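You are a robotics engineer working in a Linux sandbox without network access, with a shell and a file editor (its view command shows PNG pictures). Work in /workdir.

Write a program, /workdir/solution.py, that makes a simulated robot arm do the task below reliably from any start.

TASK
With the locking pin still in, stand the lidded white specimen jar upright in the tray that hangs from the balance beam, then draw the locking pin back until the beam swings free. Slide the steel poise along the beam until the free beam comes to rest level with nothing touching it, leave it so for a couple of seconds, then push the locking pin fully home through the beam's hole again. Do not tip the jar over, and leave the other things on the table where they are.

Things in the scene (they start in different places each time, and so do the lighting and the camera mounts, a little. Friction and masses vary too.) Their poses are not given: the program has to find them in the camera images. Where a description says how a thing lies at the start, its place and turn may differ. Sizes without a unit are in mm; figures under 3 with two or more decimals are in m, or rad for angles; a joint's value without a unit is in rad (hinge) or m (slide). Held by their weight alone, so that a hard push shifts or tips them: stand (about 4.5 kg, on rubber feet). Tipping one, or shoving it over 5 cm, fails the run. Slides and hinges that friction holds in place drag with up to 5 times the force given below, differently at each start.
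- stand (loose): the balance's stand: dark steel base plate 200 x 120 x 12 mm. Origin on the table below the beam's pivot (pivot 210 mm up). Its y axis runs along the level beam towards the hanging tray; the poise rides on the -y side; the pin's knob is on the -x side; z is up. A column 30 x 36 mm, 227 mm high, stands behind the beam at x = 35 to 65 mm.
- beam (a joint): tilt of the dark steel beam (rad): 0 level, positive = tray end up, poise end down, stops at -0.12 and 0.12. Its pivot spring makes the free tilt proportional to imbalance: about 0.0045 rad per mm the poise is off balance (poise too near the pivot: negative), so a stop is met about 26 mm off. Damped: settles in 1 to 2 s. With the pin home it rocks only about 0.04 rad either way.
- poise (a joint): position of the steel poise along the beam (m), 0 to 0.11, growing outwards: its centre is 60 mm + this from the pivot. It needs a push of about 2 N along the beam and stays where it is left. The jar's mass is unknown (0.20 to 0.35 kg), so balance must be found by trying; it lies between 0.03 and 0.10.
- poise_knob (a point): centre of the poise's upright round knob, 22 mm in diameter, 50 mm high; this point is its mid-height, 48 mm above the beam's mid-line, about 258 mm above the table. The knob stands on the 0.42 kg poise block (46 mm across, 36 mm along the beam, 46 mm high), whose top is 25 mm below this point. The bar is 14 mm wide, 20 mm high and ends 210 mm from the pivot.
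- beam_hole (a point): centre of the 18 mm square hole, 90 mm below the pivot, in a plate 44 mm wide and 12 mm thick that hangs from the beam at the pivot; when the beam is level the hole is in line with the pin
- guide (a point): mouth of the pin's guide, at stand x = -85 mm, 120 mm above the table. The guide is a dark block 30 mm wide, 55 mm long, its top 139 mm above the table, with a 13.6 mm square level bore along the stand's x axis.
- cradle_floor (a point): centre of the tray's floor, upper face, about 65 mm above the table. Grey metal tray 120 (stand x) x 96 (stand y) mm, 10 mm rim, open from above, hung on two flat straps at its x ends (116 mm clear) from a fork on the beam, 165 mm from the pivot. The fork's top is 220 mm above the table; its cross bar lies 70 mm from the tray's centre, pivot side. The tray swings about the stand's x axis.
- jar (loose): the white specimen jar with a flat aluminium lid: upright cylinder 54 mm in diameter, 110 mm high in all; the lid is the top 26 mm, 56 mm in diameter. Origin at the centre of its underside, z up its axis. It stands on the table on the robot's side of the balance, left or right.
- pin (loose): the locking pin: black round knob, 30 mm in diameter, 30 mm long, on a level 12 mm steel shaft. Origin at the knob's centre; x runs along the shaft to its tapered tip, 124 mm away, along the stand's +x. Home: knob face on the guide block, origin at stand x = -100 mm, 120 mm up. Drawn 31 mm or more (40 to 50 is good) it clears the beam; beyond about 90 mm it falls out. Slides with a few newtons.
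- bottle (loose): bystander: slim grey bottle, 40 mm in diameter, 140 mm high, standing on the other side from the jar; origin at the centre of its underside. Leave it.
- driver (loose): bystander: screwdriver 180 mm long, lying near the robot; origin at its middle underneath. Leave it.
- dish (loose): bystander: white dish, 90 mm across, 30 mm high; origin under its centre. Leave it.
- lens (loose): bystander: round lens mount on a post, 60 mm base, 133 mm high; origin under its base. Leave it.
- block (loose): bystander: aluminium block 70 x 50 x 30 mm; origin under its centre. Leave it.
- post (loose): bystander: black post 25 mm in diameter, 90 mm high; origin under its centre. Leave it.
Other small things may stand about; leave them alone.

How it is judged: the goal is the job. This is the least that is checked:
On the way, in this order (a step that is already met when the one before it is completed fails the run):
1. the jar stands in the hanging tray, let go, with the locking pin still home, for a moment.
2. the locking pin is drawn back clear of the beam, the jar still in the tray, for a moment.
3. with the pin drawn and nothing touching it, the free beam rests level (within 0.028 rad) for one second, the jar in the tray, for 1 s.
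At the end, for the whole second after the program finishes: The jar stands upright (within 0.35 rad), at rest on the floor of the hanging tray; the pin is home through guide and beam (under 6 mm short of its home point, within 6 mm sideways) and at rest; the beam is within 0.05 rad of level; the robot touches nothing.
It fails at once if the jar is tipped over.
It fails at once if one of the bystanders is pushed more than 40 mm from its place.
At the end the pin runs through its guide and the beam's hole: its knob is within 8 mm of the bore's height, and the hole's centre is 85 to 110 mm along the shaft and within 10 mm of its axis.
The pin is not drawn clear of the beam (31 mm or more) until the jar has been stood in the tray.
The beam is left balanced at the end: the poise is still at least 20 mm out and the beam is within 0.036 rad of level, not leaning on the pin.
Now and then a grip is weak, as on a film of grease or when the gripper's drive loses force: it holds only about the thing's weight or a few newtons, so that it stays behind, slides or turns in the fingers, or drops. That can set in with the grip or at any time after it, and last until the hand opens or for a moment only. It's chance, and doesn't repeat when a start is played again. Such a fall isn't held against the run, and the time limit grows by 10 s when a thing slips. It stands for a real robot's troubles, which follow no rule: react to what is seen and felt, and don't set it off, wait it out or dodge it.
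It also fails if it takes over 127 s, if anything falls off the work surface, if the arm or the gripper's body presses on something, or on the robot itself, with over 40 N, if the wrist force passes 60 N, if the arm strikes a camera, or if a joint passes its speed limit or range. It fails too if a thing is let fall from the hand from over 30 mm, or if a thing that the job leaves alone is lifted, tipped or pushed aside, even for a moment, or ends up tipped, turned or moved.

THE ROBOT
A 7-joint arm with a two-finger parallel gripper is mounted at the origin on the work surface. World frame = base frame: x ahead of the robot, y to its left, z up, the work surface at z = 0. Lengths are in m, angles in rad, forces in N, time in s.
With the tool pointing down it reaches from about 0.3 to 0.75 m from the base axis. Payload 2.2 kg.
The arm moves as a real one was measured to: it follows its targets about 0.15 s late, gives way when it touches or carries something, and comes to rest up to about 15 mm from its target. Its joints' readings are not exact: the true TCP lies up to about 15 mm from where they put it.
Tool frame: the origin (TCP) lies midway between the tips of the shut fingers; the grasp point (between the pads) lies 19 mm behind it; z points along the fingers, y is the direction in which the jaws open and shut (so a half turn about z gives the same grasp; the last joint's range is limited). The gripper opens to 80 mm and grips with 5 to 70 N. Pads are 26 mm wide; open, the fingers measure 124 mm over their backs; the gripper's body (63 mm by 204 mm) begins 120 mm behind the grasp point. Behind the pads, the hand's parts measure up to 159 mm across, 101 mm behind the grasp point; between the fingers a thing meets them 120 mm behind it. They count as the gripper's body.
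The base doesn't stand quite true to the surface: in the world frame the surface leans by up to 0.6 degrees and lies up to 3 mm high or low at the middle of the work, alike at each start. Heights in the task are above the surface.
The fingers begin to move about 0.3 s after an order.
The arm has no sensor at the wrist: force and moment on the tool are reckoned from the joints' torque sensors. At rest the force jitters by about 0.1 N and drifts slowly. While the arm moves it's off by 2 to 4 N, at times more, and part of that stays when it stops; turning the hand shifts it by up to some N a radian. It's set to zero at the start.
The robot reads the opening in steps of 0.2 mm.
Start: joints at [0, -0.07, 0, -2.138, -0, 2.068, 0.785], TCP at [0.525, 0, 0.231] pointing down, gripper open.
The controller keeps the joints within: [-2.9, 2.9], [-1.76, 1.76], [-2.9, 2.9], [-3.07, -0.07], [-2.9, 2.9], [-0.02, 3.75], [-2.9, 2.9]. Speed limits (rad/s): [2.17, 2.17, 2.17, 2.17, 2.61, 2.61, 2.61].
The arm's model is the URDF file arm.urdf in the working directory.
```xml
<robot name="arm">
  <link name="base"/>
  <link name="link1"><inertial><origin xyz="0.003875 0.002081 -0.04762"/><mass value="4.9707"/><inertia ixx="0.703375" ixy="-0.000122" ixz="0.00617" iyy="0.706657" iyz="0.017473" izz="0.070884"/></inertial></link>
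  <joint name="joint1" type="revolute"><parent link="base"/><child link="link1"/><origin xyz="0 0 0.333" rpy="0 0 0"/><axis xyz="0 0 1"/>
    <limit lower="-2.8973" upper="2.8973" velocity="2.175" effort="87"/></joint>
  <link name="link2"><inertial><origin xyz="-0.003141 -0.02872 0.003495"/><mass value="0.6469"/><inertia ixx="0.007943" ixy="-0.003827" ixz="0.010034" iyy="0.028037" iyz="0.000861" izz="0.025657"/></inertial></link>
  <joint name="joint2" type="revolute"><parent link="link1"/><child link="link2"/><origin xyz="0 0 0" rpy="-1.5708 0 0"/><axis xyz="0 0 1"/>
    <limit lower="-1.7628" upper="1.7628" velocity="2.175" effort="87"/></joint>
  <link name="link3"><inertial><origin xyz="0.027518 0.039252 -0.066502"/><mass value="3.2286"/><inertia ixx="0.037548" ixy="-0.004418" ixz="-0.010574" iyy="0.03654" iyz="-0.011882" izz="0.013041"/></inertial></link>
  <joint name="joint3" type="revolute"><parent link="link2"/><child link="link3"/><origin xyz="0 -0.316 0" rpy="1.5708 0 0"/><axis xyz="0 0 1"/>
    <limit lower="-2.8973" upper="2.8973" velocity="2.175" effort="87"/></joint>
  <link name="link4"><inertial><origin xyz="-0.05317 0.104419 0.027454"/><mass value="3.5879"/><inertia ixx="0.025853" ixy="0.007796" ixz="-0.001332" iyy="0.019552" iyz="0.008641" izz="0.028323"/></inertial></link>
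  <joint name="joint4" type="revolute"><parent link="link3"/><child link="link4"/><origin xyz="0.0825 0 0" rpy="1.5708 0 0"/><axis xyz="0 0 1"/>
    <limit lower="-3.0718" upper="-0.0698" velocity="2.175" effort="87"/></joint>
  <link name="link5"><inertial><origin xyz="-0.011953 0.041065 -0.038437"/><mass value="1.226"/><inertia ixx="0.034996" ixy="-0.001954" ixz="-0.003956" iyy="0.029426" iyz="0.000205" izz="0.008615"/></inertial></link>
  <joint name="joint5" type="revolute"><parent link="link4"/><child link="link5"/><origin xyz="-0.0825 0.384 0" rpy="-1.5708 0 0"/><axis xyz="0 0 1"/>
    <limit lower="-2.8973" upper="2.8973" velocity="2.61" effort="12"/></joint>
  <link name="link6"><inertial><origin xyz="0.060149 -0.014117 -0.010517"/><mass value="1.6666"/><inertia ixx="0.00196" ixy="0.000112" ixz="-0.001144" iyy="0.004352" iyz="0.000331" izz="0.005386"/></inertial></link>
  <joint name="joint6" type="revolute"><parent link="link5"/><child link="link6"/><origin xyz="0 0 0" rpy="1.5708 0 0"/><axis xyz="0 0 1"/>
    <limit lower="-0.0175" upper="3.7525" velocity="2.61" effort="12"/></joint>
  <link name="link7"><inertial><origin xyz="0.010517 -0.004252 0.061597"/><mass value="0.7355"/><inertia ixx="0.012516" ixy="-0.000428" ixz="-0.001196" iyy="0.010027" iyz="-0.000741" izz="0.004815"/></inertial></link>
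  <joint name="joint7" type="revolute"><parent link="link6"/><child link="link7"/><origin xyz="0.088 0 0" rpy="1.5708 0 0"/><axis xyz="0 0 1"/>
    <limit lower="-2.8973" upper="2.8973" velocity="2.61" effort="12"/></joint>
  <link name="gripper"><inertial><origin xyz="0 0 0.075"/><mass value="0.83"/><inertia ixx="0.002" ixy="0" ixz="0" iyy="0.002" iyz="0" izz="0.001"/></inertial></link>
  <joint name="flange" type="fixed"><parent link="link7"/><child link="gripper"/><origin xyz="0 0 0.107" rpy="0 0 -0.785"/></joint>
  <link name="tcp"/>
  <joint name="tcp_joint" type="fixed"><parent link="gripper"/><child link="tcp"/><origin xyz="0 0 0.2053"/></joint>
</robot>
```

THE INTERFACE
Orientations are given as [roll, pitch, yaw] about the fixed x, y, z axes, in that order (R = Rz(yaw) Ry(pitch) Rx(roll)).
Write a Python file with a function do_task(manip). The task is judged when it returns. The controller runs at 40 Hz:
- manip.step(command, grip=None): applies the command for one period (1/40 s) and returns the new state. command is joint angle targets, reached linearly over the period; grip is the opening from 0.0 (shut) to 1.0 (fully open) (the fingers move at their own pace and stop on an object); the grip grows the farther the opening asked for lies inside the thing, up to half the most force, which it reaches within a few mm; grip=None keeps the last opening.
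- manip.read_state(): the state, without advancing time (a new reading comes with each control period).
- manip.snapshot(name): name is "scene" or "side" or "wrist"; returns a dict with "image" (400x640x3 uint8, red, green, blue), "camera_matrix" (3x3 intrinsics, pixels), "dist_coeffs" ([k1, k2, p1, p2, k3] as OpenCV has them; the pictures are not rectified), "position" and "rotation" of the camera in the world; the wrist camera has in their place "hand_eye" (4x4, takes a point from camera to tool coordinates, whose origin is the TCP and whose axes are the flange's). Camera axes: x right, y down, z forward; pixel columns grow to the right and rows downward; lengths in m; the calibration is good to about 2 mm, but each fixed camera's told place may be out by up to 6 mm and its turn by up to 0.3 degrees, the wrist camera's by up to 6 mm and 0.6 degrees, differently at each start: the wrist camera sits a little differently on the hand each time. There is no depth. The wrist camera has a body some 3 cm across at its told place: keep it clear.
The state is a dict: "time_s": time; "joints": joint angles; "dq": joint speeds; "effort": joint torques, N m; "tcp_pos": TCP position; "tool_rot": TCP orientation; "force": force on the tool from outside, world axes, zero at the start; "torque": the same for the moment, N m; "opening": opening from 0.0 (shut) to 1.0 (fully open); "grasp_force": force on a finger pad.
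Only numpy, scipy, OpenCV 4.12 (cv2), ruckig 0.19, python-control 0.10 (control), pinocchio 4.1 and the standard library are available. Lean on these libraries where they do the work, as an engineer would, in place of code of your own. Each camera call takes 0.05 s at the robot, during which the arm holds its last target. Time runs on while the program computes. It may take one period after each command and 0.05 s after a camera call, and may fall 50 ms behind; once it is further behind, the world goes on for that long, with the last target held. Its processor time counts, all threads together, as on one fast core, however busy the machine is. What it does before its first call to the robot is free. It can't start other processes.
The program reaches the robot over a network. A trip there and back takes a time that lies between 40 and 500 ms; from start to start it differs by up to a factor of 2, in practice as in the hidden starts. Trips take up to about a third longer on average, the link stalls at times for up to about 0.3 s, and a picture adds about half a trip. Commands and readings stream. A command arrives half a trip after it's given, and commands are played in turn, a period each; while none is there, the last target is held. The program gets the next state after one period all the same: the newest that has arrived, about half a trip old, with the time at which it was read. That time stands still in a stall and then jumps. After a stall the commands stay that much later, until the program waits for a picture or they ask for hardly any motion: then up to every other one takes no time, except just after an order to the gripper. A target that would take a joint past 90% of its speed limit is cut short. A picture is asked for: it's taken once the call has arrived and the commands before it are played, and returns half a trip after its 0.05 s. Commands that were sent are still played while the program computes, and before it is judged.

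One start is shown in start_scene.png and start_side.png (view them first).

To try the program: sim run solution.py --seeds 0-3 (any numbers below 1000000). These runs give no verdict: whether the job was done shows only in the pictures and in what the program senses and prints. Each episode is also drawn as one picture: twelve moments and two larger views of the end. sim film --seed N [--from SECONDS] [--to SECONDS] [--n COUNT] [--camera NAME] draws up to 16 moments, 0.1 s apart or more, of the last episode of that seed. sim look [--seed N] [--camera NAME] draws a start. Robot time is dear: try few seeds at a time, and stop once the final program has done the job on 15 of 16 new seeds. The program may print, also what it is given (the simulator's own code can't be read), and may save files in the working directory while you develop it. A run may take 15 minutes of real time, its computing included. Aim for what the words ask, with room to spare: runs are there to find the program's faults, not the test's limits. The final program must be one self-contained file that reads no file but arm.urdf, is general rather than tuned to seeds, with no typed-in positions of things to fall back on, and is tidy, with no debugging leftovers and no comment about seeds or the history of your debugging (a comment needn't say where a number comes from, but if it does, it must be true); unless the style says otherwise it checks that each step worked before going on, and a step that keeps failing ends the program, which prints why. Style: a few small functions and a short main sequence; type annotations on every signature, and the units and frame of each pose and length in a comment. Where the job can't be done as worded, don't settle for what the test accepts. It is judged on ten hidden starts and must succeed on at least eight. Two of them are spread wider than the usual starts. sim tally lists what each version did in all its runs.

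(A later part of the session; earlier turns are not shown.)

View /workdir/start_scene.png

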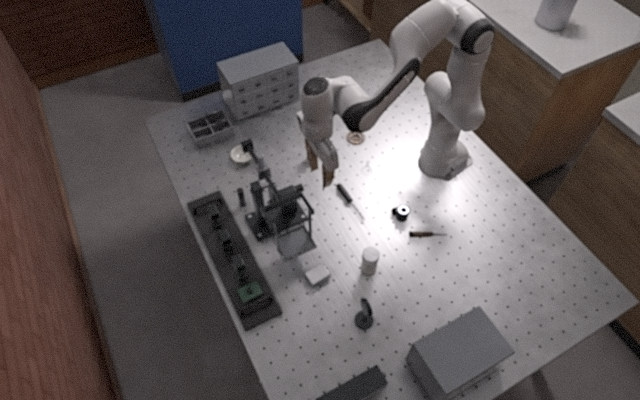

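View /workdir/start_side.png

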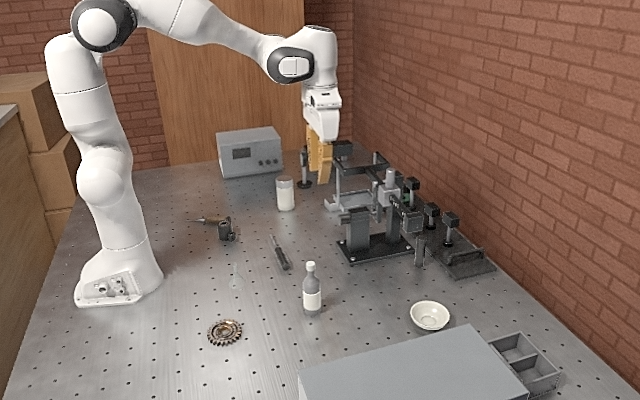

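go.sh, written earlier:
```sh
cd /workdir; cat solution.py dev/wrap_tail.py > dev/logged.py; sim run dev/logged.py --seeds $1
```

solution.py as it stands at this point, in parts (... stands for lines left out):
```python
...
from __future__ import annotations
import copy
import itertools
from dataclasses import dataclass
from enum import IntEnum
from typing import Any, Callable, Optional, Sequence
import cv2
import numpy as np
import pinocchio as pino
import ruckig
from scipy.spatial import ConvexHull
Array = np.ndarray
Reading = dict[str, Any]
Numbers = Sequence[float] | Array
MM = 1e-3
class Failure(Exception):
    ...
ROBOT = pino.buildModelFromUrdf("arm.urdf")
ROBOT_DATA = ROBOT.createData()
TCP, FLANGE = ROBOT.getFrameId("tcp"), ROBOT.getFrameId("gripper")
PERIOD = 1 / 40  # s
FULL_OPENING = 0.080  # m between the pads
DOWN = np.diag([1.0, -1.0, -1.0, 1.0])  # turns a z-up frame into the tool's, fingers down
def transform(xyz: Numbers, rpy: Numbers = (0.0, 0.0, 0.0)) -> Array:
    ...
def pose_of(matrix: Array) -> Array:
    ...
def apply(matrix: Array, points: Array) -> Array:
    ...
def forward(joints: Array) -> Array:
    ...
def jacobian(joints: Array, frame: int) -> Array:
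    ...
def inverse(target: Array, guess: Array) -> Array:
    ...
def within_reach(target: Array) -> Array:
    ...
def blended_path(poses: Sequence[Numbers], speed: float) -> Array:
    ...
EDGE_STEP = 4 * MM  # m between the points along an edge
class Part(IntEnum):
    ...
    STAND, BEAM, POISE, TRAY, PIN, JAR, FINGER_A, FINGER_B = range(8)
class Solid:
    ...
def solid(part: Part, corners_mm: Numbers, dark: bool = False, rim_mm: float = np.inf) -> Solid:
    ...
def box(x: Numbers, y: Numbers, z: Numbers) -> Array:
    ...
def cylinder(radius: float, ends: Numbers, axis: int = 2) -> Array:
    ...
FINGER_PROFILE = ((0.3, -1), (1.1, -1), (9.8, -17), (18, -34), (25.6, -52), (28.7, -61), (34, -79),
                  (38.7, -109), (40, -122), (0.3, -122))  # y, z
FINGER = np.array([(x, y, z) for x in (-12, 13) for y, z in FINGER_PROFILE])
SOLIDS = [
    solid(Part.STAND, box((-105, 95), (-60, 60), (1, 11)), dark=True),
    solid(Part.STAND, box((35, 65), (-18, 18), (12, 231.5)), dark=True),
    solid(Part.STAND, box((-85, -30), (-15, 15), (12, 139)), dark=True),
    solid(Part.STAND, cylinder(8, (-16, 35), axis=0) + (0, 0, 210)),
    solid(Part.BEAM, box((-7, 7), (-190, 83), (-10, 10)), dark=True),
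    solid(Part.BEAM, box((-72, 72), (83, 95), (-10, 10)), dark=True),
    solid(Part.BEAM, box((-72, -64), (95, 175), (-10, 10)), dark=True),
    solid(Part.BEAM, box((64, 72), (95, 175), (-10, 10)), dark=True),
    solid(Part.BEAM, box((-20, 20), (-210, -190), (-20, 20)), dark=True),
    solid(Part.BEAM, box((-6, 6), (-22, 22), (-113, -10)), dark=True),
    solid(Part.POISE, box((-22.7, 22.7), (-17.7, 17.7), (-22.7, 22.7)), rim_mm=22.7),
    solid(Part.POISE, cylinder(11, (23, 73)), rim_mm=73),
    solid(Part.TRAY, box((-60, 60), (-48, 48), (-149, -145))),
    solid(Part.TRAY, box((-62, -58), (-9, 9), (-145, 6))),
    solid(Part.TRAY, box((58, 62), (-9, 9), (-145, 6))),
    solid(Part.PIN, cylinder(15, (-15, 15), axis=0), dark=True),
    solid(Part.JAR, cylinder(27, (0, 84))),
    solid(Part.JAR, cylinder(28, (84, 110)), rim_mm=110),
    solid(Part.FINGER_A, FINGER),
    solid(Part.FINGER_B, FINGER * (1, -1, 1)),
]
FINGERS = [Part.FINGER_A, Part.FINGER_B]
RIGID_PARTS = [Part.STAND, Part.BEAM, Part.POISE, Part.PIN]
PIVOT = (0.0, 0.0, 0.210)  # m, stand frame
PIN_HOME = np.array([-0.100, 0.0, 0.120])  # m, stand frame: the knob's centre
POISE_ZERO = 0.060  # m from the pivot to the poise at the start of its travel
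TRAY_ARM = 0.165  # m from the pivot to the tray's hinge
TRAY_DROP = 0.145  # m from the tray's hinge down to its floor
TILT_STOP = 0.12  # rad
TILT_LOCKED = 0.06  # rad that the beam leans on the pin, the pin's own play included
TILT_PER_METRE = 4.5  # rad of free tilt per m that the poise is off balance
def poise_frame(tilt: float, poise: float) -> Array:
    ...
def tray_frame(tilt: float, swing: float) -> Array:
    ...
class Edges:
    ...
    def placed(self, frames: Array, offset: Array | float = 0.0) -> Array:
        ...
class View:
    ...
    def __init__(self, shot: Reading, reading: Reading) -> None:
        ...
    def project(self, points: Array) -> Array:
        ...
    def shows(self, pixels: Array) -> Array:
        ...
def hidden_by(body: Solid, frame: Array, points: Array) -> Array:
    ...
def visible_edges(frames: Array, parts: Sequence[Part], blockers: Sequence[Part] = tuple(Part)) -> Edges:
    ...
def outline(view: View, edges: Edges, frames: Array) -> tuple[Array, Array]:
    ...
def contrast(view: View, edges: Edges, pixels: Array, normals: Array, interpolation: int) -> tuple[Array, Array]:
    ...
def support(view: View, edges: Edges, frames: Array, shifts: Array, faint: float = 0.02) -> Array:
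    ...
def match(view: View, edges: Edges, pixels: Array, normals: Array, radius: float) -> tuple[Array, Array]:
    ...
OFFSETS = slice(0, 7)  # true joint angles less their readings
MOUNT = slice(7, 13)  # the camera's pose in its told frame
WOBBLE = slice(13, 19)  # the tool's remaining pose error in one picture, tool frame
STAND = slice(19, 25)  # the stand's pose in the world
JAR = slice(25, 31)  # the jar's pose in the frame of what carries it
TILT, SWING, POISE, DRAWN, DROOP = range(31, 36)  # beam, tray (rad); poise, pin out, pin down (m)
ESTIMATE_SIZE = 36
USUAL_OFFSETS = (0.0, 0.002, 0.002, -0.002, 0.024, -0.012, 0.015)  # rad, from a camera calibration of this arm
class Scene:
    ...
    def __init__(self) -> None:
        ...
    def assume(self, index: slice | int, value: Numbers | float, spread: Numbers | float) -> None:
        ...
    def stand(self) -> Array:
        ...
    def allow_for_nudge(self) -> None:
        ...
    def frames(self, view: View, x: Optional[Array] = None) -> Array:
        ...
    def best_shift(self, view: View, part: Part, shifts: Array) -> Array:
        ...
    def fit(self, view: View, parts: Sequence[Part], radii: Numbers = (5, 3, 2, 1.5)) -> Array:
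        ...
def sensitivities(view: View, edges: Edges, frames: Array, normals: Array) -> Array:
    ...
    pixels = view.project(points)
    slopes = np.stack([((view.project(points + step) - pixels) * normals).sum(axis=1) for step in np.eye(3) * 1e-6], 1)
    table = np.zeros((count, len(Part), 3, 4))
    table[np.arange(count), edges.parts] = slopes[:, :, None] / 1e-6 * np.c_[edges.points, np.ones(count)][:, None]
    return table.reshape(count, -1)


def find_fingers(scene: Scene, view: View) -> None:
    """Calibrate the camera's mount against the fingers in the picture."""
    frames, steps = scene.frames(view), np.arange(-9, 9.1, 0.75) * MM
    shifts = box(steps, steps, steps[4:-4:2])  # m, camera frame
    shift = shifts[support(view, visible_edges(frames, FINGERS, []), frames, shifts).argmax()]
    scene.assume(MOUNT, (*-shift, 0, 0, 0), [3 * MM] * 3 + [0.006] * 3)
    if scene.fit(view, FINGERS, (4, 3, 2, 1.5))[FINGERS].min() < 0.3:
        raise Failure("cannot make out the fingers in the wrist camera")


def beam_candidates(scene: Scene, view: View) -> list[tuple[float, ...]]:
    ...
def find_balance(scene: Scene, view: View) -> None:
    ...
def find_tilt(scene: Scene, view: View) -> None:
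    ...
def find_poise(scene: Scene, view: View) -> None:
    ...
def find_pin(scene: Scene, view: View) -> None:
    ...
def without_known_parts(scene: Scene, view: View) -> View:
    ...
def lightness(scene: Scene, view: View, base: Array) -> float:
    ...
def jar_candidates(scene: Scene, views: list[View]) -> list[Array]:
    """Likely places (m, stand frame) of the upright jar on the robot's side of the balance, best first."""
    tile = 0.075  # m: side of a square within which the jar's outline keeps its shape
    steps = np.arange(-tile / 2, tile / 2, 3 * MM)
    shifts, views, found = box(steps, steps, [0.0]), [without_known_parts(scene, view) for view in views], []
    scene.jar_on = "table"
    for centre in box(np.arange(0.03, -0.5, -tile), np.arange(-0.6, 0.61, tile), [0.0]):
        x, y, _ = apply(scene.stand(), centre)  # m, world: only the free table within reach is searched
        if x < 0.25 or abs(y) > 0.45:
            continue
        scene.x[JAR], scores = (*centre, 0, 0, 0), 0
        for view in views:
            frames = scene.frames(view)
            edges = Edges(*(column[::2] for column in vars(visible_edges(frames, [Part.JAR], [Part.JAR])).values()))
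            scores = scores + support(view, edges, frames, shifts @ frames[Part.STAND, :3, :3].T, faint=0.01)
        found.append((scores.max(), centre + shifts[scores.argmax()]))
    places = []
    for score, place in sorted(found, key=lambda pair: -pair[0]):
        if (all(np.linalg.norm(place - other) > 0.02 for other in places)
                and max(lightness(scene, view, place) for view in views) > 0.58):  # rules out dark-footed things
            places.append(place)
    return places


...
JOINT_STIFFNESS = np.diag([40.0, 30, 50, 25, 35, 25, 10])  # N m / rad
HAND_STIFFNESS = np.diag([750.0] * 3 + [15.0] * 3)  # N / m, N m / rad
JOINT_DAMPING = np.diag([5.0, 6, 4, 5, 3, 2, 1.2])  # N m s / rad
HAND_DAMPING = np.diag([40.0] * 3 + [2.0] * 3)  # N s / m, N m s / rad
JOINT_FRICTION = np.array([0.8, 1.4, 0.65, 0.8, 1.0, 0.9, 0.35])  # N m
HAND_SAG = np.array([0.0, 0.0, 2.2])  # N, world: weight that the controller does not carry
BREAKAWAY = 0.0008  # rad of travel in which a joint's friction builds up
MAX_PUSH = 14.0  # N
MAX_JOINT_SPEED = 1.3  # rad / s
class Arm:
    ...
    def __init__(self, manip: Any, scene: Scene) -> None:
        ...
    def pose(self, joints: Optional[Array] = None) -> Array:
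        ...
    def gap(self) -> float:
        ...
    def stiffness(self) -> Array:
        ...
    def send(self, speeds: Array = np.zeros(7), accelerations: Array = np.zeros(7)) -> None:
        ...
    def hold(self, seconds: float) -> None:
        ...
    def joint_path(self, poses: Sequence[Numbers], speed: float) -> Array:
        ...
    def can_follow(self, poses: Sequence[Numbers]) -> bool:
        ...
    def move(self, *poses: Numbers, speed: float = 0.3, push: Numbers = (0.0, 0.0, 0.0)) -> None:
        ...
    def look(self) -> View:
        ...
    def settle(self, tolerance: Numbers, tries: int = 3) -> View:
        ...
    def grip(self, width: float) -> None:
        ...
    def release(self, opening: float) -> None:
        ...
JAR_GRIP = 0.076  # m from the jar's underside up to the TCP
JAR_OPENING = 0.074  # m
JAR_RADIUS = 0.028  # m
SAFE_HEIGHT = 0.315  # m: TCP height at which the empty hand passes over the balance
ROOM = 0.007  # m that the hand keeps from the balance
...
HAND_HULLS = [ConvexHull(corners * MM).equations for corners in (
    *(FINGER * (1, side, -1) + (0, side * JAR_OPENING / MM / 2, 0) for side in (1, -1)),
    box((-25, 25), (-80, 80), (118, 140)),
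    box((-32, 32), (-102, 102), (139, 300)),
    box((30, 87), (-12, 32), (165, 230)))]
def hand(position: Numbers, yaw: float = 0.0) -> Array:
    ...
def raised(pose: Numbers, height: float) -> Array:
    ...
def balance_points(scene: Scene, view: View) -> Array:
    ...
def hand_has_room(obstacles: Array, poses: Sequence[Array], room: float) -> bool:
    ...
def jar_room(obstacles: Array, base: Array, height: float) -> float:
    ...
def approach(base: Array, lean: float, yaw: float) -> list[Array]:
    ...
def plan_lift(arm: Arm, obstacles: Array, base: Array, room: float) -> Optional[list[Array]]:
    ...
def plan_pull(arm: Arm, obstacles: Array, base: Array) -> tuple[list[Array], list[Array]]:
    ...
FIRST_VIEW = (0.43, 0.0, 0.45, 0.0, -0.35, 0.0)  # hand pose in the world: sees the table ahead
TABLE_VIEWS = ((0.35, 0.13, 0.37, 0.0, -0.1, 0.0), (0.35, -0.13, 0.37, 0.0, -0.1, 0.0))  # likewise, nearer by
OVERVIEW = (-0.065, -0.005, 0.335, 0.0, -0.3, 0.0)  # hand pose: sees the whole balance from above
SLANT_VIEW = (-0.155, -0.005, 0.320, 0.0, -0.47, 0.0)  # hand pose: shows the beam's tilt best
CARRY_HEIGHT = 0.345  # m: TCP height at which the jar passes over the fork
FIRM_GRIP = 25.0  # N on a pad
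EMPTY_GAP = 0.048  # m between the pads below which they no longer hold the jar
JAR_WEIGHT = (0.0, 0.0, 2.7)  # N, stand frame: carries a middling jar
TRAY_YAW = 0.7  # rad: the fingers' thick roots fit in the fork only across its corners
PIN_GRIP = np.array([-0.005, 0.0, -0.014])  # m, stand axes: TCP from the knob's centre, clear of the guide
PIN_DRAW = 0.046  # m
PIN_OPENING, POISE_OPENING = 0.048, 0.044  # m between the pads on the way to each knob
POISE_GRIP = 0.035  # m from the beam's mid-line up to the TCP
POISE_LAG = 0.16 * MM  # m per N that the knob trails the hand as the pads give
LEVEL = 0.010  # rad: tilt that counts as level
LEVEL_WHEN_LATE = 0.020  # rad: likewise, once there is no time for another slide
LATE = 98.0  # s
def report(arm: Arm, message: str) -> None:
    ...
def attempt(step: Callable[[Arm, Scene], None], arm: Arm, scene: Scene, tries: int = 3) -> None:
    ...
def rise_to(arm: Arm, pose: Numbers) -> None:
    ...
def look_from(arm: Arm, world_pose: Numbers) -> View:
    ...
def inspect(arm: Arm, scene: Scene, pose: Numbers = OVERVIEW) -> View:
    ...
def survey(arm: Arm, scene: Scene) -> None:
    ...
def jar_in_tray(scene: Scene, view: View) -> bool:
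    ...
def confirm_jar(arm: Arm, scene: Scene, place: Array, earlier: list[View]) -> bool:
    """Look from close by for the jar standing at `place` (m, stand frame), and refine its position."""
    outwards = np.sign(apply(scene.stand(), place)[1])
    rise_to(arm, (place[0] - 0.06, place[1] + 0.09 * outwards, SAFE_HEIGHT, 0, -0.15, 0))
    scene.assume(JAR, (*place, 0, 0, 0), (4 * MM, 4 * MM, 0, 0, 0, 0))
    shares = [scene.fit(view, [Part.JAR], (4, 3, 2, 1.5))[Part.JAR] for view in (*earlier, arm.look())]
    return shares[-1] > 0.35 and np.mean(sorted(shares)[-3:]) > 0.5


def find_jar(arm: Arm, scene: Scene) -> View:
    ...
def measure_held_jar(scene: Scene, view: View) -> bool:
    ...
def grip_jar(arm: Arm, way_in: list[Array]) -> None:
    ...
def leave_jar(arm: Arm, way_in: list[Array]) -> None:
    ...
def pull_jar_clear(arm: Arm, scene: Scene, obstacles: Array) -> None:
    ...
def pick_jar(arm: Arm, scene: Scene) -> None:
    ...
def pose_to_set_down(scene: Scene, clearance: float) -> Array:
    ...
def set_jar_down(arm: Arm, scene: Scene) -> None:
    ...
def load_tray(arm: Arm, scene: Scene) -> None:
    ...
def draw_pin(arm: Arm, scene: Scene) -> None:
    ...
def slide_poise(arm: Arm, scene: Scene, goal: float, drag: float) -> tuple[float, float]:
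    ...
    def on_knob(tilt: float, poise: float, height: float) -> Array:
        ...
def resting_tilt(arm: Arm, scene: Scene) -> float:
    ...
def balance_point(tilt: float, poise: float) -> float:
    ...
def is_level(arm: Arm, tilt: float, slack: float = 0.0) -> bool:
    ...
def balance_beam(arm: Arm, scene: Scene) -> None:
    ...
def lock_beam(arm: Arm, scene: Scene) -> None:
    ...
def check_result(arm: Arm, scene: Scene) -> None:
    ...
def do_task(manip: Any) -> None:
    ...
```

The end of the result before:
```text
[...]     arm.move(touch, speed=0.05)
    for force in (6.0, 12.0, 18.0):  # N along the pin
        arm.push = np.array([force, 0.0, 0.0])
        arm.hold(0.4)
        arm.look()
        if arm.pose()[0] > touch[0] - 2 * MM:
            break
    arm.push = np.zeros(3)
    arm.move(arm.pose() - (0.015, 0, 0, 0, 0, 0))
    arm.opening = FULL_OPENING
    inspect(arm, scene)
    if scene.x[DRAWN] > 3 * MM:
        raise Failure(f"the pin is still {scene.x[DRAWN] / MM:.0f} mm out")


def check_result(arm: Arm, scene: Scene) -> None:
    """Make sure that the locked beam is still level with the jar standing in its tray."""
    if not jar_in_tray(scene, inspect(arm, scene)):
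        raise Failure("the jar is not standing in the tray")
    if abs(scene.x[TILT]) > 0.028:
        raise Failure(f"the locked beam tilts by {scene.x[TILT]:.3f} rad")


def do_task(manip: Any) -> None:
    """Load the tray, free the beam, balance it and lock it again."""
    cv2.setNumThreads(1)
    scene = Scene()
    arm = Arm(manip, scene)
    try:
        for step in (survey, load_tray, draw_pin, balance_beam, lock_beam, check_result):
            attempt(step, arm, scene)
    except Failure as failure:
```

```bash
cd /workdir; cat dev/go.sh; ls dev; cat dev/show.py; ls -t data | head; sim film --seed 107 --from 4 --to 26 --n 16 --camera wrist
```

```text
cd /workdir; cat solution.py dev/wrap_tail.py > dev/logged.py; sim run dev/logged.py --seeds $1
arm_part.py
body.py
dims.py
dims2.py
f1.py
f2.py
f3.py
go.sh
h2.py
h3.py
head.py
holes.py
id1.py
id2.py
ik_t.py
logged.py
off.py
off2.py
pl.py
plan_t.py
pool.py
probe1.py
probe2.py
probe3.py
res.py
show.py
t3.py
t4.py
t5.py
tail.py
v2.py
v3_debug.py
wrap_tail.py
from off import *
log,sh,fits=pickle.load(open(sys.argv[1],'rb'));ids=[int(a) for a in sys.argv[2:]];last={f[0]:f for f in fits}
print(sorted(last),[(i,round(s['state']['time_s'],1)) for i,s in enumerate(sh)])
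ims=[]
for i in ids or sorted(last):
    sc=Scene();f=last[max(k for k in last if k<=i)];sc.x=f[2];sc.jar_on=f[3];im=draw(sc,View(sh[i],sh[i]['state']),sh[i]['image'],1.5 if ids else 1);cv2.putText(im,str(i),(5,25),0,.8,(255,255,0),2);ims.append(im)
n=2 if ids else 3;ims+=[ims[0]*0]*(-len(ims)%n)
cv2.imwrite('m.png',np.vstack([np.hstack(ims[i:i+n]) for i in range(0,len(ims),n)]))
r_3878.pkl
r_80404.pkl
r_88897.pkl
surv.pkl
r_58598.pkl
r_35959.pkl
pool.pkl
s_94012.pkl
s_36500.pkl
s_75167.pkl
picture: /workdir/pics/part_1_107.png
```

View /workdir/pics/part_1_107.png

```bash
cd /workdir; cat dev/wrap_tail.py; cat dev/off.py; cat dev/t5.py; cat dev/pool.py; tail -5 solution.py
```

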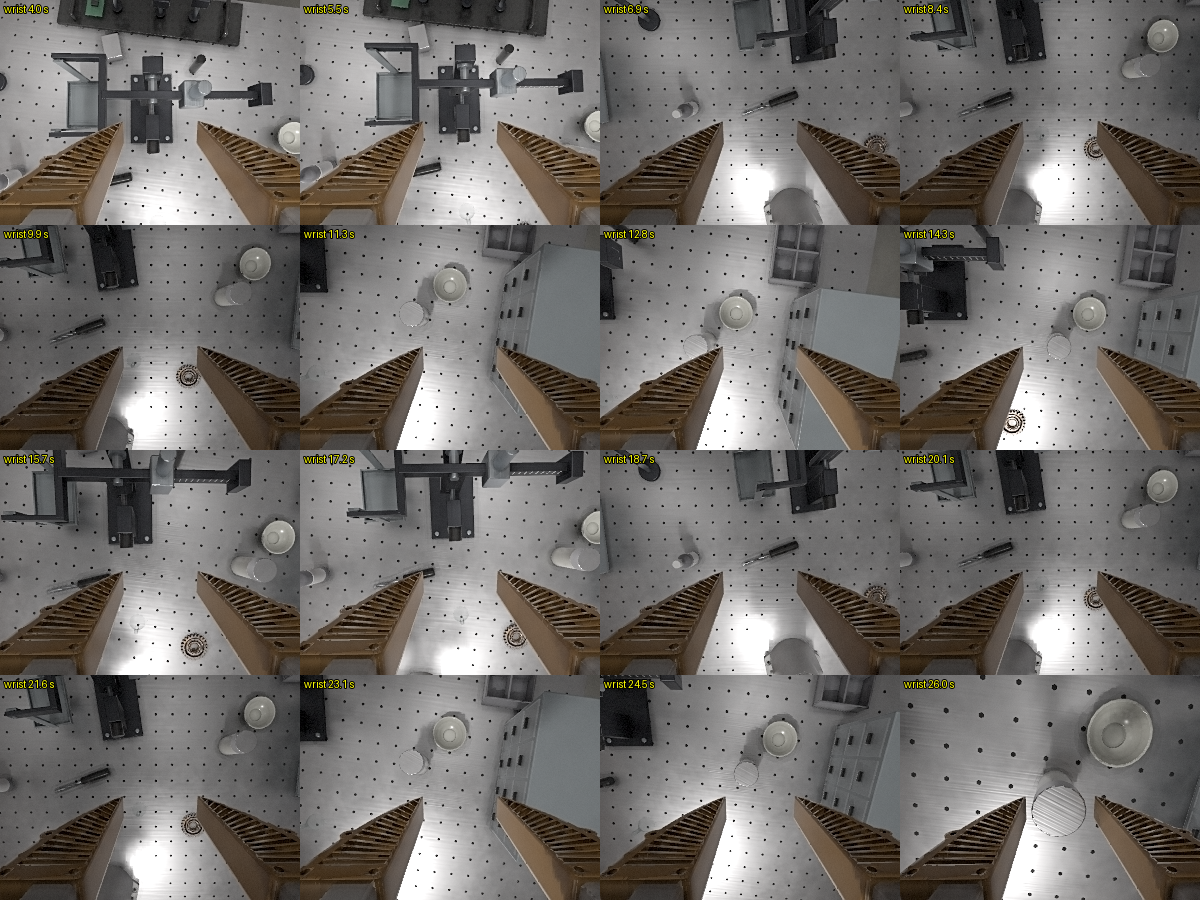

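```text

import pickle, traceback
np.set_printoptions(precision=4,suppress=True,linewidth=170)
_do=do_task;_fit=Scene.fit;_FITS=[];_VI=View.__init__;_N=[0]
def _vi(s,a,b): _VI(s,a,b);s.id=_N[0];_N[0]+=1
View.__init__=_vi
def _f(s,view,parts,*a):
    r=_fit(s,view,parts,*a);_FITS.append((view.id,[int(p) for p in parts],s.x.copy(),s.jar_on,r));return r
Scene.fit=_f
class Rec:
    def __init__(s,m): s.m=m;s.log=[];s.shots=[]
    def step(s,q,g=None):
        st=s.m.step(q,g);s.log.append((np.array(q),st,g));return st
    def read_state(s): return s.m.read_state()
    def snapshot(s,n):
        d=s.m.snapshot(n);e=dict(d);e['name']=n;e['state']=s.m.read_state();e['k']=len(s.log);s.shots.append(e);return d
def do_task(m):
    m=Rec(m)
    try:_do(m)
    except Exception: print(traceback.format_exc())
    name=f"data/r_{int(m.shots[0]['image'].sum())%100000}.pkl";print(name)
    pickle.dump((m.log,m.shots,_FITS),open(name,'wb'))
import sys,pickle,glob,time;sys.path.insert(0,'.')
from solution import *
np.set_printoptions(precision=4,suppress=True,linewidth=170)
def draw(scene,view,img,k=2):
    im=(255*(img[:,:,::-1]/255.)**.7).astype(np.uint8);im=cv2.resize(im,None,fx=k,fy=k,interpolation=cv2.INTER_CUBIC)
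    F=scene.frames(view);e=visible_edges(F,list(Part));p,n=outline(view,e,F);d,s=match(view,e,p,n,1.5)
    for u,ok in zip((p+.5)*k-.5,(s>0)&(abs(d)<1)):
        if np.abs(u).max()<5000: cv2.circle(im,tuple((u*16).astype(int).tolist()),14,(0,255,0) if ok else (0,0,255),-1,cv2.LINE_AA,4)
    return im
def rd(d): return {k:round(float(v),2) for k,v in d.items()}

if __name__=='__main__':
  ims=[];T=time.process_time
  for f in sorted(glob.glob('data/p2_*')):
    sh=[s for s in pickle.load(open(f,'rb'))[1] if s['name']=='wrist'];t=T();V=[View(s,s['state']) for s in sh];print('view',(T()-t)/9)
    sc=Scene();t=T();find_fingers(sc,V[0]);print(f,sc.x[MOUNT],T()-t)
    t=T();find_balance(sc,V[0]);print('t',T()-t,sc.x[STAND]);find_moving_parts(sc,V[0])
    for i,v in enumerate(V):
        t=T()
        if i>2:find_moving_parts(sc,v);find_pin(sc,v)
        r=sc.fit(v,BALANCE+FINGERS);print(i,r.round(2),sc.x[31:],'t %.2f'%(T()-t))
        if i==2:
            t=T();c=jar_candidates(sc,V[:3]);print(T()-t);sc.assume(JAR,(*c[0],0,0,0),(.004,.004,0,0,0,0));print([sc.fit(v,[Part.JAR],(3,2))[Part.JAR] for v in V[:3]])
        if i in(2,3):ims.append(draw(sc,v,sh[i]['image'],1.5))
    print(sc.x[:13],sc.x[STAND])
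  cv2.imwrite('m.png',np.vstack([np.hstack(ims[i:i+2]) for i in range(0,len(ims),2)]))
from off import *
import solution as S,io,contextlib
R=[]
for f in sorted(glob.glob('data/r_*')):
    log,sh,fits=pickle.load(open(f,'rb'))
    if f.endswith('12534.pkl'):continue
    sc=Scene();sc.x=[x for x in fits if x[0]==1][-1][2].copy();print('empty tray:',end=' ');jar_in_tray(sc,View(sh[1],sh[1]['state']))
    R.append(([x for x in fits if x[0]==4][0][2],None,sh[2:5]))
S.SOLIDS[16:18]=[solid(Part.JAR,cylinder(20,(0,85))),solid(Part.JAR,cylinder(10,(125,140)),rim_mm=140)];S.lightness=lambda *a:1
for x,P,sh in pickle.load(open('data/surv.pkl','rb'))+R:
    V=[View(s,s['state']) for s in sh];sc=Scene();sc.x=x.copy();c=jar_candidates(sc,V);print('     world',apply(transform(x[STAND][:3],x[STAND][3:]),c[0])[:2].round(3),'stand',x[STAND][[0,1,5]].round(2))
from holes import *
from probe1 import fk
import glob
base0=np.array([0.0004,-0.0094,0.0039,0.0019,0.0085,-0.0001]);off0=np.array([0,.0036,.002,-.002,.0235,-.013,.0121])
runs=[]
for f in sorted(glob.glob('data/[sr]_*')+glob.glob('data/p[12]_*')):
    sh=[s for s in pickle.load(open(f,'rb'))[1] if s['name']=='wrist'];sh=sh[:9] if 'data/p' in f else sh[:14];keep=[]
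    for s in sh:
        try:
            T,n,e=solve(s,np.array([0,-.010]),T0=X_(base0)@fk(s['state']['joints']+off0)@s['hand_eye'])
        except Exception: continue
        if n>45 and e<.15: s['T']=T;keep.append(s)
    runs.append((f,keep))
N=len(runs);print([len(k) for f,k in runs])
def res(v,i):
    return np.array([V_(np.linalg.inv(s['T'])@X_(v[:6])@fk(s['state']['joints']+v[6:13])@s['hand_eye']@X_(v[13+6*i:19+6*i]))*1000 for s in runs[i][1]])
def r(v): return np.r_[np.concatenate([(res(v,i)/[.4,.4,.4,.8,.8,.8]).ravel() for i in range(N)]),v[:6]/.03,v[6:13]/.015,(v[13:].reshape(-1,6)/([.003]*3+[.005]*3)).ravel()]
o=least_squares(r,np.r_[base0,off0,np.zeros(6*N)],x_scale=.01,loss='soft_l1',max_nfev=12);v=o.x;print(v[:6],v[6:13])
for i,(f,k) in enumerate(runs):
    print(f,v[13+6*i:19+6*i]*1000,np.sqrt((res(v,i)**2).mean(0)).round(1))
    for s in k:s['mount']=v[13+6*i:19+6*i]
pickle.dump(runs,open('data/pool.pkl','wb'))
    try:
        for step in (survey, load_tray, draw_pin, balance_beam, lock_beam, check_result):
            attempt(step, arm, scene)
    except Failure as failure:
        report(arm, f"stopped, as {failure}")
```

```bash
cd /workdir; cp solution.py dev/v4.py
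cat > dev/search_tail.py <<'E'

def do_task(manip):
    cv2.setNumThreads(1)
    scene = Scene(); arm = Arm(manip, scene)
    survey(arm, scene)
    try: find_jar(arm, scene); print("found", apply(scene.stand(), scene.x[JAR][:3]), arm.reading["time_s"])
    except Failure as f: print(f)
E
cat solution.py dev/search_tail.py dev/wrap_tail.py > dev/search.py; sim run dev/search.py --seeds 107
cat > dev/cj.py <<'E'
from off import *
for f in sorted(glob.glob('data/r_*')):
    log,sh,fits=pickle.load(open(f,'rb'))
    out=[]
    for i,p,x,on,r in fits:
        if p==[5] and on=='table':
            sc=Scene();sc.x=x;v=View(sh[i],sh[i]['state']);F=sc.frames(v);e=visible_edges(F,[Part.JAR])
            n=(e.weights*v.shows(v.project(e.placed(F)))).sum() if len(e.points) else 0
            out.append(f"{i}:{r[5]:.2f}/{n:.0f}")
    print(f,' '.join(out))
E
PYTHONPATH=dev python dev/cj.py
```

```text
seed 107: ran (13.18 s, 0.72 s of it while the program computed)
  peaks (forces smoothed over 0.04 s; joint_speed as a share of its limit): {'wrist_N': 2.13, 'joint_speed': 0.54}
  printed:
    found [ 0.455  -0.3717 -0.0018] 11.6833
    data/r_41478.pkl
seed 107 drawn, picture: /workdir/pics/film_34_107.png
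1 run
Traceback (most recent call last):
  File "/workdir/dev/cj.py", line 1, in <module>
    from off import *
  File "/workdir/dev/off.py", line 2, in <module>
    from solution import *
  File "/workdir/solution.py", line 19, in <module>
    import cv2
ModuleNotFoundError: No module named 'cv2'
```

```bash
cd /workdir; python dev/cj.py
```

```text
data/r_12534.pkl 1:0.54/82 2:0.73/101 3:0.48/69
data/r_35959.pkl 2:0.69/90 3:0.63/77 4:0.69/101 5:0.60/86 9:0.62/79 10:0.84/76 11:0.63/101 12:0.58/84
data/r_3878.pkl 2:0.84/43 3:0.76/84 4:0.77/64 5:0.74/55 8:0.63/80
data/r_41478.pkl 2:0.00/0 3:1.00/31 4:0.68/100 5:0.50/81
data/r_58598.pkl 2:0.83/40 3:0.87/98 4:0.88/93 5:0.71/83 8:0.76/58 9:0.87/101 10:0.72/92 11:0.60/83
data/r_80404.pkl 2:0.85/33 3:0.67/75 4:0.81/103 5:0.47/87
data/r_88897.pkl 2:0.00/0 3:0.95/77 4:0.68/95 5:0.72/81
```

```bash
cd /workdir; cat > dev/cj2.py <<'E'
from off import *
R=[(x,P,sh) for x,P,sh in pickle.load(open('data/surv.pkl','rb'))]
for f in sorted(glob.glob('data/r_*')):
    log,sh,fits=pickle.load(open(f,'rb'))
    if f.endswith('12534.pkl'):continue
    R.append(([x for x in fits if x[0]==4][0][2],None,sh[2:6]))
for x,P,sh in R:
    V=[View(s,s['state']) for s in sh];sc=Scene();sc.x=x.copy();sc.covariance*=0;c=jar_candidates(sc,V[:3])
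    print('--')
    for p in c[:3]:
        sc.x=x.copy();sc.assume(JAR,(*p,0,0,0),(4*MM,4*MM,0,0,0,0));out=[]
        for v in V:
            F=sc.frames(v);e=visible_edges(F,[Part.JAR]);n=(e.weights*v.shows(v.project(e.placed(F)))).sum() if len(e.points) else 0
            out.append(f"{sc.fit(v,[Part.JAR],(4,3,2,1.5))[5]:.2f}/{n:3.0f}")
        print(apply(sc.stand(),p)[:2].round(3),*out)
E
python dev/cj2.py
```

```text
--
[ 0.508 -0.285] 0.62/101 0.72/ 55 0.63/ 96
[0.593 0.333] 0.42/ 58 0.16/ 16 0.29/ 31
[0.489 0.175] 0.16/ 18 0.34/ 53 0.20/ 45
--
[0.34  0.398] 0.82/ 34 0.57/100 1.00/ 50
[0.673 0.211] 0.32/ 84 0.00/  0 0.12/  6
[0.636 0.147] 0.35/ 58 0.35/ 25 0.35/ 42
--
[0.405 0.24 ] 0.00/  0 0.65/ 84 0.60/105
[0.611 0.345] 0.40/103 0.15/ 69 0.35/ 56
[0.399 0.175] 0.00/  0 0.15/ 54 0.30/102
--
[0.519 0.333] 0.61/102 0.68/ 97 0.85/ 84
[0.704 0.189] 0.30/101 0.00/  0 0.00/  0
[ 0.365 -0.221] 0.00/  0 0.26/105 0.37/ 85
--
[0.352 0.334] 0.00/  0 0.73/ 97 0.69/ 97
[ 0.385 -0.28 ] 0.00/  0 0.40/ 80 0.28/ 92
[ 0.544 -0.335] 0.43/103 0.43/ 25 0.35/100
--
[ 0.511 -0.35 ] 0.65/103 0.45/ 23 0.80/100
[ 0.516 -0.007] 0.30/ 53 0.46/ 71 0.19/ 55
[0.615 0.118] 0.30/ 66 0.27/ 20 0.22/ 54
--
[0.497 0.248] 0.72/ 98 0.76/ 90 0.80/105
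[ 0.387 -0.26 ] 0.00/  0 0.29/ 91 0.26/ 90
[ 0.548 -0.337] 0.44/103 0.28/ 25 0.25/100
--
[0.423 0.198] 0.00/  0 0.78/ 75 0.81/103
[0.259 0.135] 0.41/ 81 0.28/ 91 0.27/ 50
[ 0.425 -0.303] 0.42/ 35 0.27/ 56 0.26/ 96
--
[0.462 0.265] 0.92/ 42 0.51/ 90 0.70/106
[0.692 0.272] 0.43/ 73 0.00/  0 0.00/  0
[0.602 0.372] 0.32/106 0.18/ 70 0.37/ 37
--
[ 0.503 -0.269] 0.92/ 49 0.90/ 77 0.76/ 62
[0.265 0.138] 0.43/ 71 0.27/ 91 0.38/ 58
[ 0.55  -0.365] 0.43/ 59 0.00/  6 0.38/ 55
--
[ 0.484 -0.274] 0.70/ 81 0.81/ 83 0.70/ 94
[0.271 0.239] 0.24/  5 0.46/ 51 0.35/106
[ 0.556 -0.421] 0.35/ 64 0.00/  0 0.37/104
--
[0.296 0.344] 0.00/  0 0.84/ 82 0.75/ 96
[ 0.445 -0.112] 0.42/ 14 0.29/ 53 0.38/ 46
[ 0.592 -0.318] 0.45/ 55 0.00/ 10 0.10/ 26
--
[0.437 0.2  ] 0.00/  5 0.52/ 81 0.70/101
[0.626 0.373] 0.36/104 0.23/ 89 0.22/ 69
[0.584 0.018] 0.22/ 74 0.26/ 39 0.21/ 69
--
[0.466 0.149] 0.78/ 63 0.52/ 44 0.62/103
[ 0.551 -0.379] 0.33/105 0.00/  0 0.44/ 99
[ 0.25  -0.247] 0.00/  0 0.22/ 92 0.43/ 99
--
[ 0.331 -0.293] 0.00/  0 0.88/ 54 0.61/ 18
[0.532 0.341] 0.34/103 0.18/ 93 0.14/ 37
[0.451 0.321] 0.36/102 0.42/ 91 0.45/ 62
--
[ 0.466 -0.406] 0.79/ 95 0.00/  0 0.56/100
[ 0.624 -0.33 ] 0.46/105 0.00/  0 0.24/ 92
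[0.401 0.274] 0.23/ 64 0.29/ 87 0.27/107
--
[0.469 0.149] 0.59/ 90 0.67/ 76 0.58/101 0.59/ 85
[ 0.411 -0.321] 0.00/  0 0.35/ 73 0.35/ 96 0.00/  0
[0.549 0.368] 0.13/ 31 0.31/101 0.32/ 32 0.18/ 94
--
[ 0.5   -0.266] 0.84/ 44 0.78/ 84 0.77/ 64 0.59/ 55
[0.529 0.412] 0.13/ 17 0.31/102 0.18/ 22 0.00/  0
[ 0.551 -0.374] 0.42/ 61 0.00/  0 0.27/ 54 0.10/ 80
--
[ 0.456 -0.373] 0.00/  0 1.00/ 31 0.68/100 0.43/ 82
[ 0.535 -0.398] 0.31/ 99 0.43/ 18 0.45/102 0.10/ 85
[0.345 0.309] 0.25/ 70 0.35/ 93 0.41/ 99 0.00/  0
--
[ 0.484 -0.271] 0.80/ 39 0.84/ 98 0.79/ 93 0.56/ 83
[ 0.557 -0.43 ] 0.33/ 73 0.00/  0 0.36/104 0.11/ 87
[0.283 0.137] 0.00/  0 0.30/ 87 0.27/ 92 0.26/ 24
--
[0.433 0.2  ] 0.85/ 36 0.67/ 75 0.80/103 0.46/ 87
[ 0.445 -0.332] 0.28/ 73 0.52/ 59 0.21/ 97 0.00/  0
[0.609 0.388] 0.21/ 27 0.37/ 71 0.10/ 22 0.19/ 96
--
[ 0.433 -0.32 ] 0.00/  0 0.94/ 77 0.66/ 95 0.40/ 81
[ 0.277 -0.05 ] 0.07/ 18 0.45/ 44 0.19/ 66 0.33/ 95
[0.278 0.135] 0.28/ 29 0.31/ 88 0.19/102 0.00/  0
```

```bash
cd /workdir; python - <<'E'
s=open('solution.py').read()
old='''    shares = [scene.fit(view, [Part.JAR], (4, 3, 2, 1.5))[Part.JAR] for view in (*earlier, arm.look())]
    return shares[-1] > 0.35 and np.mean(sorted(shares)[-3:]) > 0.5
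'''
new='''    views = [*earlier, arm.look()]
    shares = [scene.fit(view, [Part.JAR], (4, 3, 2, 1.5))[Part.JAR] for view in views]
    lengths = [outline_length(scene, view, Part.JAR) for view in views]
    return shares[-1] > 0.28 and np.dot(shares, lengths) > 0.47 * sum(lengths)
'''
assert old in s; s=s.replace(old,new)
old='''def find_fingers(scene'''
new='''def outline_length(scene: Scene, view: View, part: Part) -> float:
    """How much of a part's outline (m) should be in the picture."""
    frames = scene.frames(view)
    edges = visible_edges(frames, [part])
    return EDGE_STEP * edges.weights @ view.shows(view.project(edges.placed(frames)))


def find_fingers(scene'''
s=s.replace(old,new,1)
old="        if x < 0.25 or abs(y) > 0.45:\n"
new="        if x < 0.17 or abs(y) > 0.52 or np.hypot(x, y) < 0.27:\n"
assert old in s; s=s.replace(old,new)
open('solution.py','w').write(s)
E
cat > dev/cj3.py <<'E'
from off import *
R=[(x,P,sh) for x,P,sh in pickle.load(open('data/surv.pkl','rb'))]
for f in sorted(glob.glob('data/r_*')):
    log,sh,fits=pickle.load(open(f,'rb'))
    if f.endswith('12534.pkl'):continue
    R.append(([x for x in fits if x[0]==4][0][2],None,sh[2:6]))
for x,P,sh in R:
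    V=[View(s,s['state']) for s in sh];sc=Scene();sc.x=x.copy();sc.covariance*=0;t=time.process_time();c=jar_candidates(sc,V[:3]);t=time.process_time()-t
    out=[]
    for p in c[:3]:
        sc.x=x.copy();sc.assume(JAR,(*p,0,0,0),(4*MM,4*MM,0,0,0,0))
        s=[sc.fit(v,[Part.JAR],(4,3,2,1.5))[5] for v in V];l=[outline_length(sc,v,Part.JAR) for v in V]
        out.append(f"{apply(sc.stand(),p)[:2].round(3)!s:17} {np.dot(s,l)/sum(l):.2f} |")
    print(*out,'%.2f'%t, 'stand-frame', c[0][:2].round(2))
E
python dev/cj3.py
```

```text
[ 0.508 -0.285]   0.65 | [0.593 0.333]     0.34 | [0.489 0.175]     0.26 | 1.36 stand-frame [-0.01 -0.42]
[0.34  0.398]     0.73 | [0.673 0.211]     0.30 | [0.636 0.147]     0.35 | 1.80 stand-frame [-0.32  0.44]
[0.405 0.24 ]     0.62 | [0.611 0.345]     0.31 | [0.399 0.175]     0.25 | 1.69 stand-frame [-0.14  0.36]
[0.519 0.333]     0.70 | [0.704 0.189]     0.30 | [ 0.365 -0.221]   0.31 | 2.00 stand-frame [-0.18  0.42]
[0.352 0.334]     0.71 | [ 0.385 -0.28 ]   0.34 | [ 0.544 -0.335]   0.40 | 1.57 stand-frame [-0.29  0.42]
[ 0.511 -0.35 ]   0.70 | [ 0.516 -0.007]   0.33 | [0.615 0.118]     0.26 | 1.52 stand-frame [-0.12 -0.32]
[0.497 0.248]     0.76 | [ 0.387 -0.26 ]   0.28 | [ 0.548 -0.337]   0.34 | 1.48 stand-frame [-0.18  0.31]
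[0.423 0.198]     0.80 | [0.259 0.135]     0.32 | [ 0.425 -0.303]   0.30 | 2.19 stand-frame [-0.17  0.31]
[0.462 0.265]     0.67 | [0.692 0.272]     0.43 | [0.602 0.372]     0.28 | 1.35 stand-frame [-0.21  0.19]
[ 0.503 -0.269]   0.86 | [0.265 0.138]     0.35 | [ 0.55  -0.365]   0.39 | 1.77 stand-frame [-0.   -0.14]
[ 0.484 -0.274]   0.73 | [0.271 0.239]     0.38 | [ 0.556 -0.421]   0.36 | 1.75 stand-frame [-0.06 -0.17]
[0.296 0.344]     0.79 | [ 0.445 -0.112]   0.35 | [ 0.592 -0.318]   0.30 | 1.19 stand-frame [-0.25  0.42]
[0.437 0.2  ]     0.62 | [0.626 0.373]     0.28 | [0.584 0.018]     0.22 | 1.43 stand-frame [-0.18  0.28]
[0.466 0.149]     0.64 | [ 0.551 -0.379]   0.38 | [ 0.25  -0.247]   0.33 | 2.07 stand-frame [-0.19  0.01]
[ 0.331 -0.293]   0.81 | [0.532 0.341]     0.25 | [0.451 0.321]     0.41 | 1.75 stand-frame [-0.27 -0.27]
[ 0.466 -0.406]   0.67 | [ 0.624 -0.33 ]   0.36 | [0.401 0.274]     0.26 | 1.57 stand-frame [-0.21 -0.39]
[0.469 0.149]     0.60 | [ 0.411 -0.321]   0.35 | [0.549 0.368]     0.25 | 1.96 stand-frame [-0.19  0.01]
[ 0.5   -0.266]   0.75 | [0.529 0.412]     0.27 | [ 0.551 -0.374]   0.24 | 1.39 stand-frame [-0.   -0.14]
[ 0.456 -0.373]   0.63 | [ 0.535 -0.398]   0.30 | [0.345 0.309]     0.35 | 1.14 stand-frame [-0.17 -0.31]
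[ 0.484 -0.271]   0.75 | [ 0.557 -0.43 ]   0.27 | [0.283 0.137]     0.28 | 1.64 stand-frame [-0.06 -0.17]
[0.433 0.2  ]     0.67 | [ 0.445 -0.332]   0.31 | [0.609 0.388]     0.24 | 1.74 stand-frame [-0.18  0.28]
[ 0.433 -0.32 ]   0.66 | [0.179 0.442]     0.29 | [ 0.277 -0.05 ]   0.29 | 1.16 stand-frame [-0.21 -0.34]
```

```bash
cd /workdir; python - <<'E'
s=open('solution.py').read()
s=s.replace("box(np.arange(0.03, -0.5, -tile), np.arange(-0.6, 0.61, tile), [0.0])","box(np.arange(0.18, -0.5, -tile), np.arange(-0.6, 0.61, tile), [0.0])")
s=s.replace("        if x < 0.17 or abs(y) > 0.52 or np.hypot(x, y) < 0.27:\n","        if not 0.17 < x < 0.66 or abs(y) > 0.52 or np.hypot(x, y) < 0.27:\n")
open('solution.py','w').write(s)
E
python dev/cj3.py; diff dev/v4.py solution.py
```

```text
[ 0.508 -0.285]   0.65 | [0.593 0.333]     0.34 | [0.489 0.175]     0.26 | 1.99 stand-frame [-0.01 -0.42]
[0.34  0.398]     0.73 | [0.636 0.147]     0.35 | [ 0.584 -0.008]   0.34 | 1.46 stand-frame [-0.32  0.44]
[0.405 0.24 ]     0.62 | [0.611 0.345]     0.31 | [0.399 0.175]     0.25 | 1.88 stand-frame [-0.14  0.36]
[0.519 0.333]     0.70 | [ 0.365 -0.221]   0.31 | [0.254 0.145]     0.27 | 1.51 stand-frame [-0.18  0.42]
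[0.352 0.334]     0.71 | [ 0.385 -0.28 ]   0.34 | [ 0.544 -0.335]   0.40 | 1.71 stand-frame [-0.29  0.42]
[ 0.511 -0.35 ]   0.70 | [ 0.516 -0.007]   0.33 | [0.615 0.118]     0.26 | 1.92 stand-frame [-0.12 -0.32]
[0.497 0.248]     0.76 | [ 0.387 -0.26 ]   0.28 | [ 0.548 -0.337]   0.34 | 2.08 stand-frame [-0.18  0.31]
[0.423 0.198]     0.80 | [0.259 0.135]     0.32 | [ 0.425 -0.303]   0.30 | 1.86 stand-frame [-0.17  0.31]
[0.462 0.265]     0.67 | [0.602 0.372]     0.28 | [0.269 0.134]     0.37 | 1.91 stand-frame [-0.21  0.19]
[ 0.503 -0.269]   0.86 | [0.265 0.138]     0.35 | [ 0.55  -0.365]   0.39 | 1.80 stand-frame [-0.   -0.14]
[ 0.484 -0.274]   0.73 | [0.271 0.239]     0.38 | [ 0.556 -0.421]   0.36 | 1.82 stand-frame [-0.06 -0.17]
[0.296 0.344]     0.79 | [ 0.445 -0.112]   0.35 | [0.613 0.08 ]     0.39 | 1.45 stand-frame [-0.25  0.42]
[0.437 0.2  ]     0.62 | [0.626 0.373]     0.28 | [0.584 0.018]     0.22 | 1.63 stand-frame [-0.18  0.28]
[0.466 0.149]     0.64 | [ 0.551 -0.379]   0.38 | [ 0.25  -0.247]   0.33 | 1.24 stand-frame [-0.19  0.01]
[ 0.331 -0.293]   0.81 | [0.532 0.341]     0.25 | [0.451 0.321]     0.41 | 2.10 stand-frame [-0.27 -0.27]
[ 0.466 -0.406]   0.67 | [ 0.624 -0.33 ]   0.36 | [0.401 0.274]     0.26 | 2.21 stand-frame [-0.21 -0.39]
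[0.469 0.149]     0.60 | [ 0.411 -0.321]   0.35 | [0.549 0.368]     0.25 | 1.83 stand-frame [-0.19  0.01]
[ 0.5   -0.266]   0.75 | [0.529 0.412]     0.27 | [ 0.551 -0.374]   0.24 | 1.83 stand-frame [-0.   -0.14]
[ 0.456 -0.373]   0.63 | [ 0.535 -0.398]   0.30 | [0.345 0.309]     0.35 | 2.03 stand-frame [-0.17 -0.31]
[ 0.484 -0.271]   0.75 | [ 0.557 -0.43 ]   0.27 | [0.283 0.137]     0.28 | 1.54 stand-frame [-0.06 -0.17]
[0.433 0.2  ]     0.67 | [ 0.445 -0.332]   0.31 | [0.609 0.388]     0.24 | 1.22 stand-frame [-0.18  0.28]
[ 0.433 -0.32 ]   0.66 | [0.179 0.442]     0.29 | [ 0.277 -0.05 ]   0.29 | 2.10 stand-frame [-0.21 -0.34]
438a439,445
> def outline_length(scene: Scene, view: View, part: Part) -> float:
>     """How much of a part's outline (m) should be in the picture."""
>     frames = scene.frames(view)
>     edges = visible_edges(frames, [part])
>     return EDGE_STEP * edges.weights @ view.shows(view.project(edges.placed(frames)))
> 
> 
536c543
<     for centre in box(np.arange(0.03, -0.5, -tile), np.arange(-0.6, 0.61, tile), [0.0]):
---
>     for centre in box(np.arange(0.18, -0.5, -tile), np.arange(-0.6, 0.61, tile), [0.0]):
538c545
<         if x < 0.25 or abs(y) > 0.45:
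---
>         if not 0.17 < x < 0.66 or abs(y) > 0.52 or np.hypot(x, y) < 0.27:
856,857c863,866
<     shares = [scene.fit(view, [Part.JAR], (4, 3, 2, 1.5))[Part.JAR] for view in (*earlier, arm.look())]
<     return shares[-1] > 0.35 and np.mean(sorted(shares)[-3:]) > 0.5
---
>     views = [*earlier, arm.look()]
>     shares = [scene.fit(view, [Part.JAR], (4, 3, 2, 1.5))[Part.JAR] for view in views]
>     lengths = [outline_length(scene, view, Part.JAR) for view in views]
>     return shares[-1] > 0.28 and np.dot(shares, lengths) > 0.47 * sum(lengths)
```

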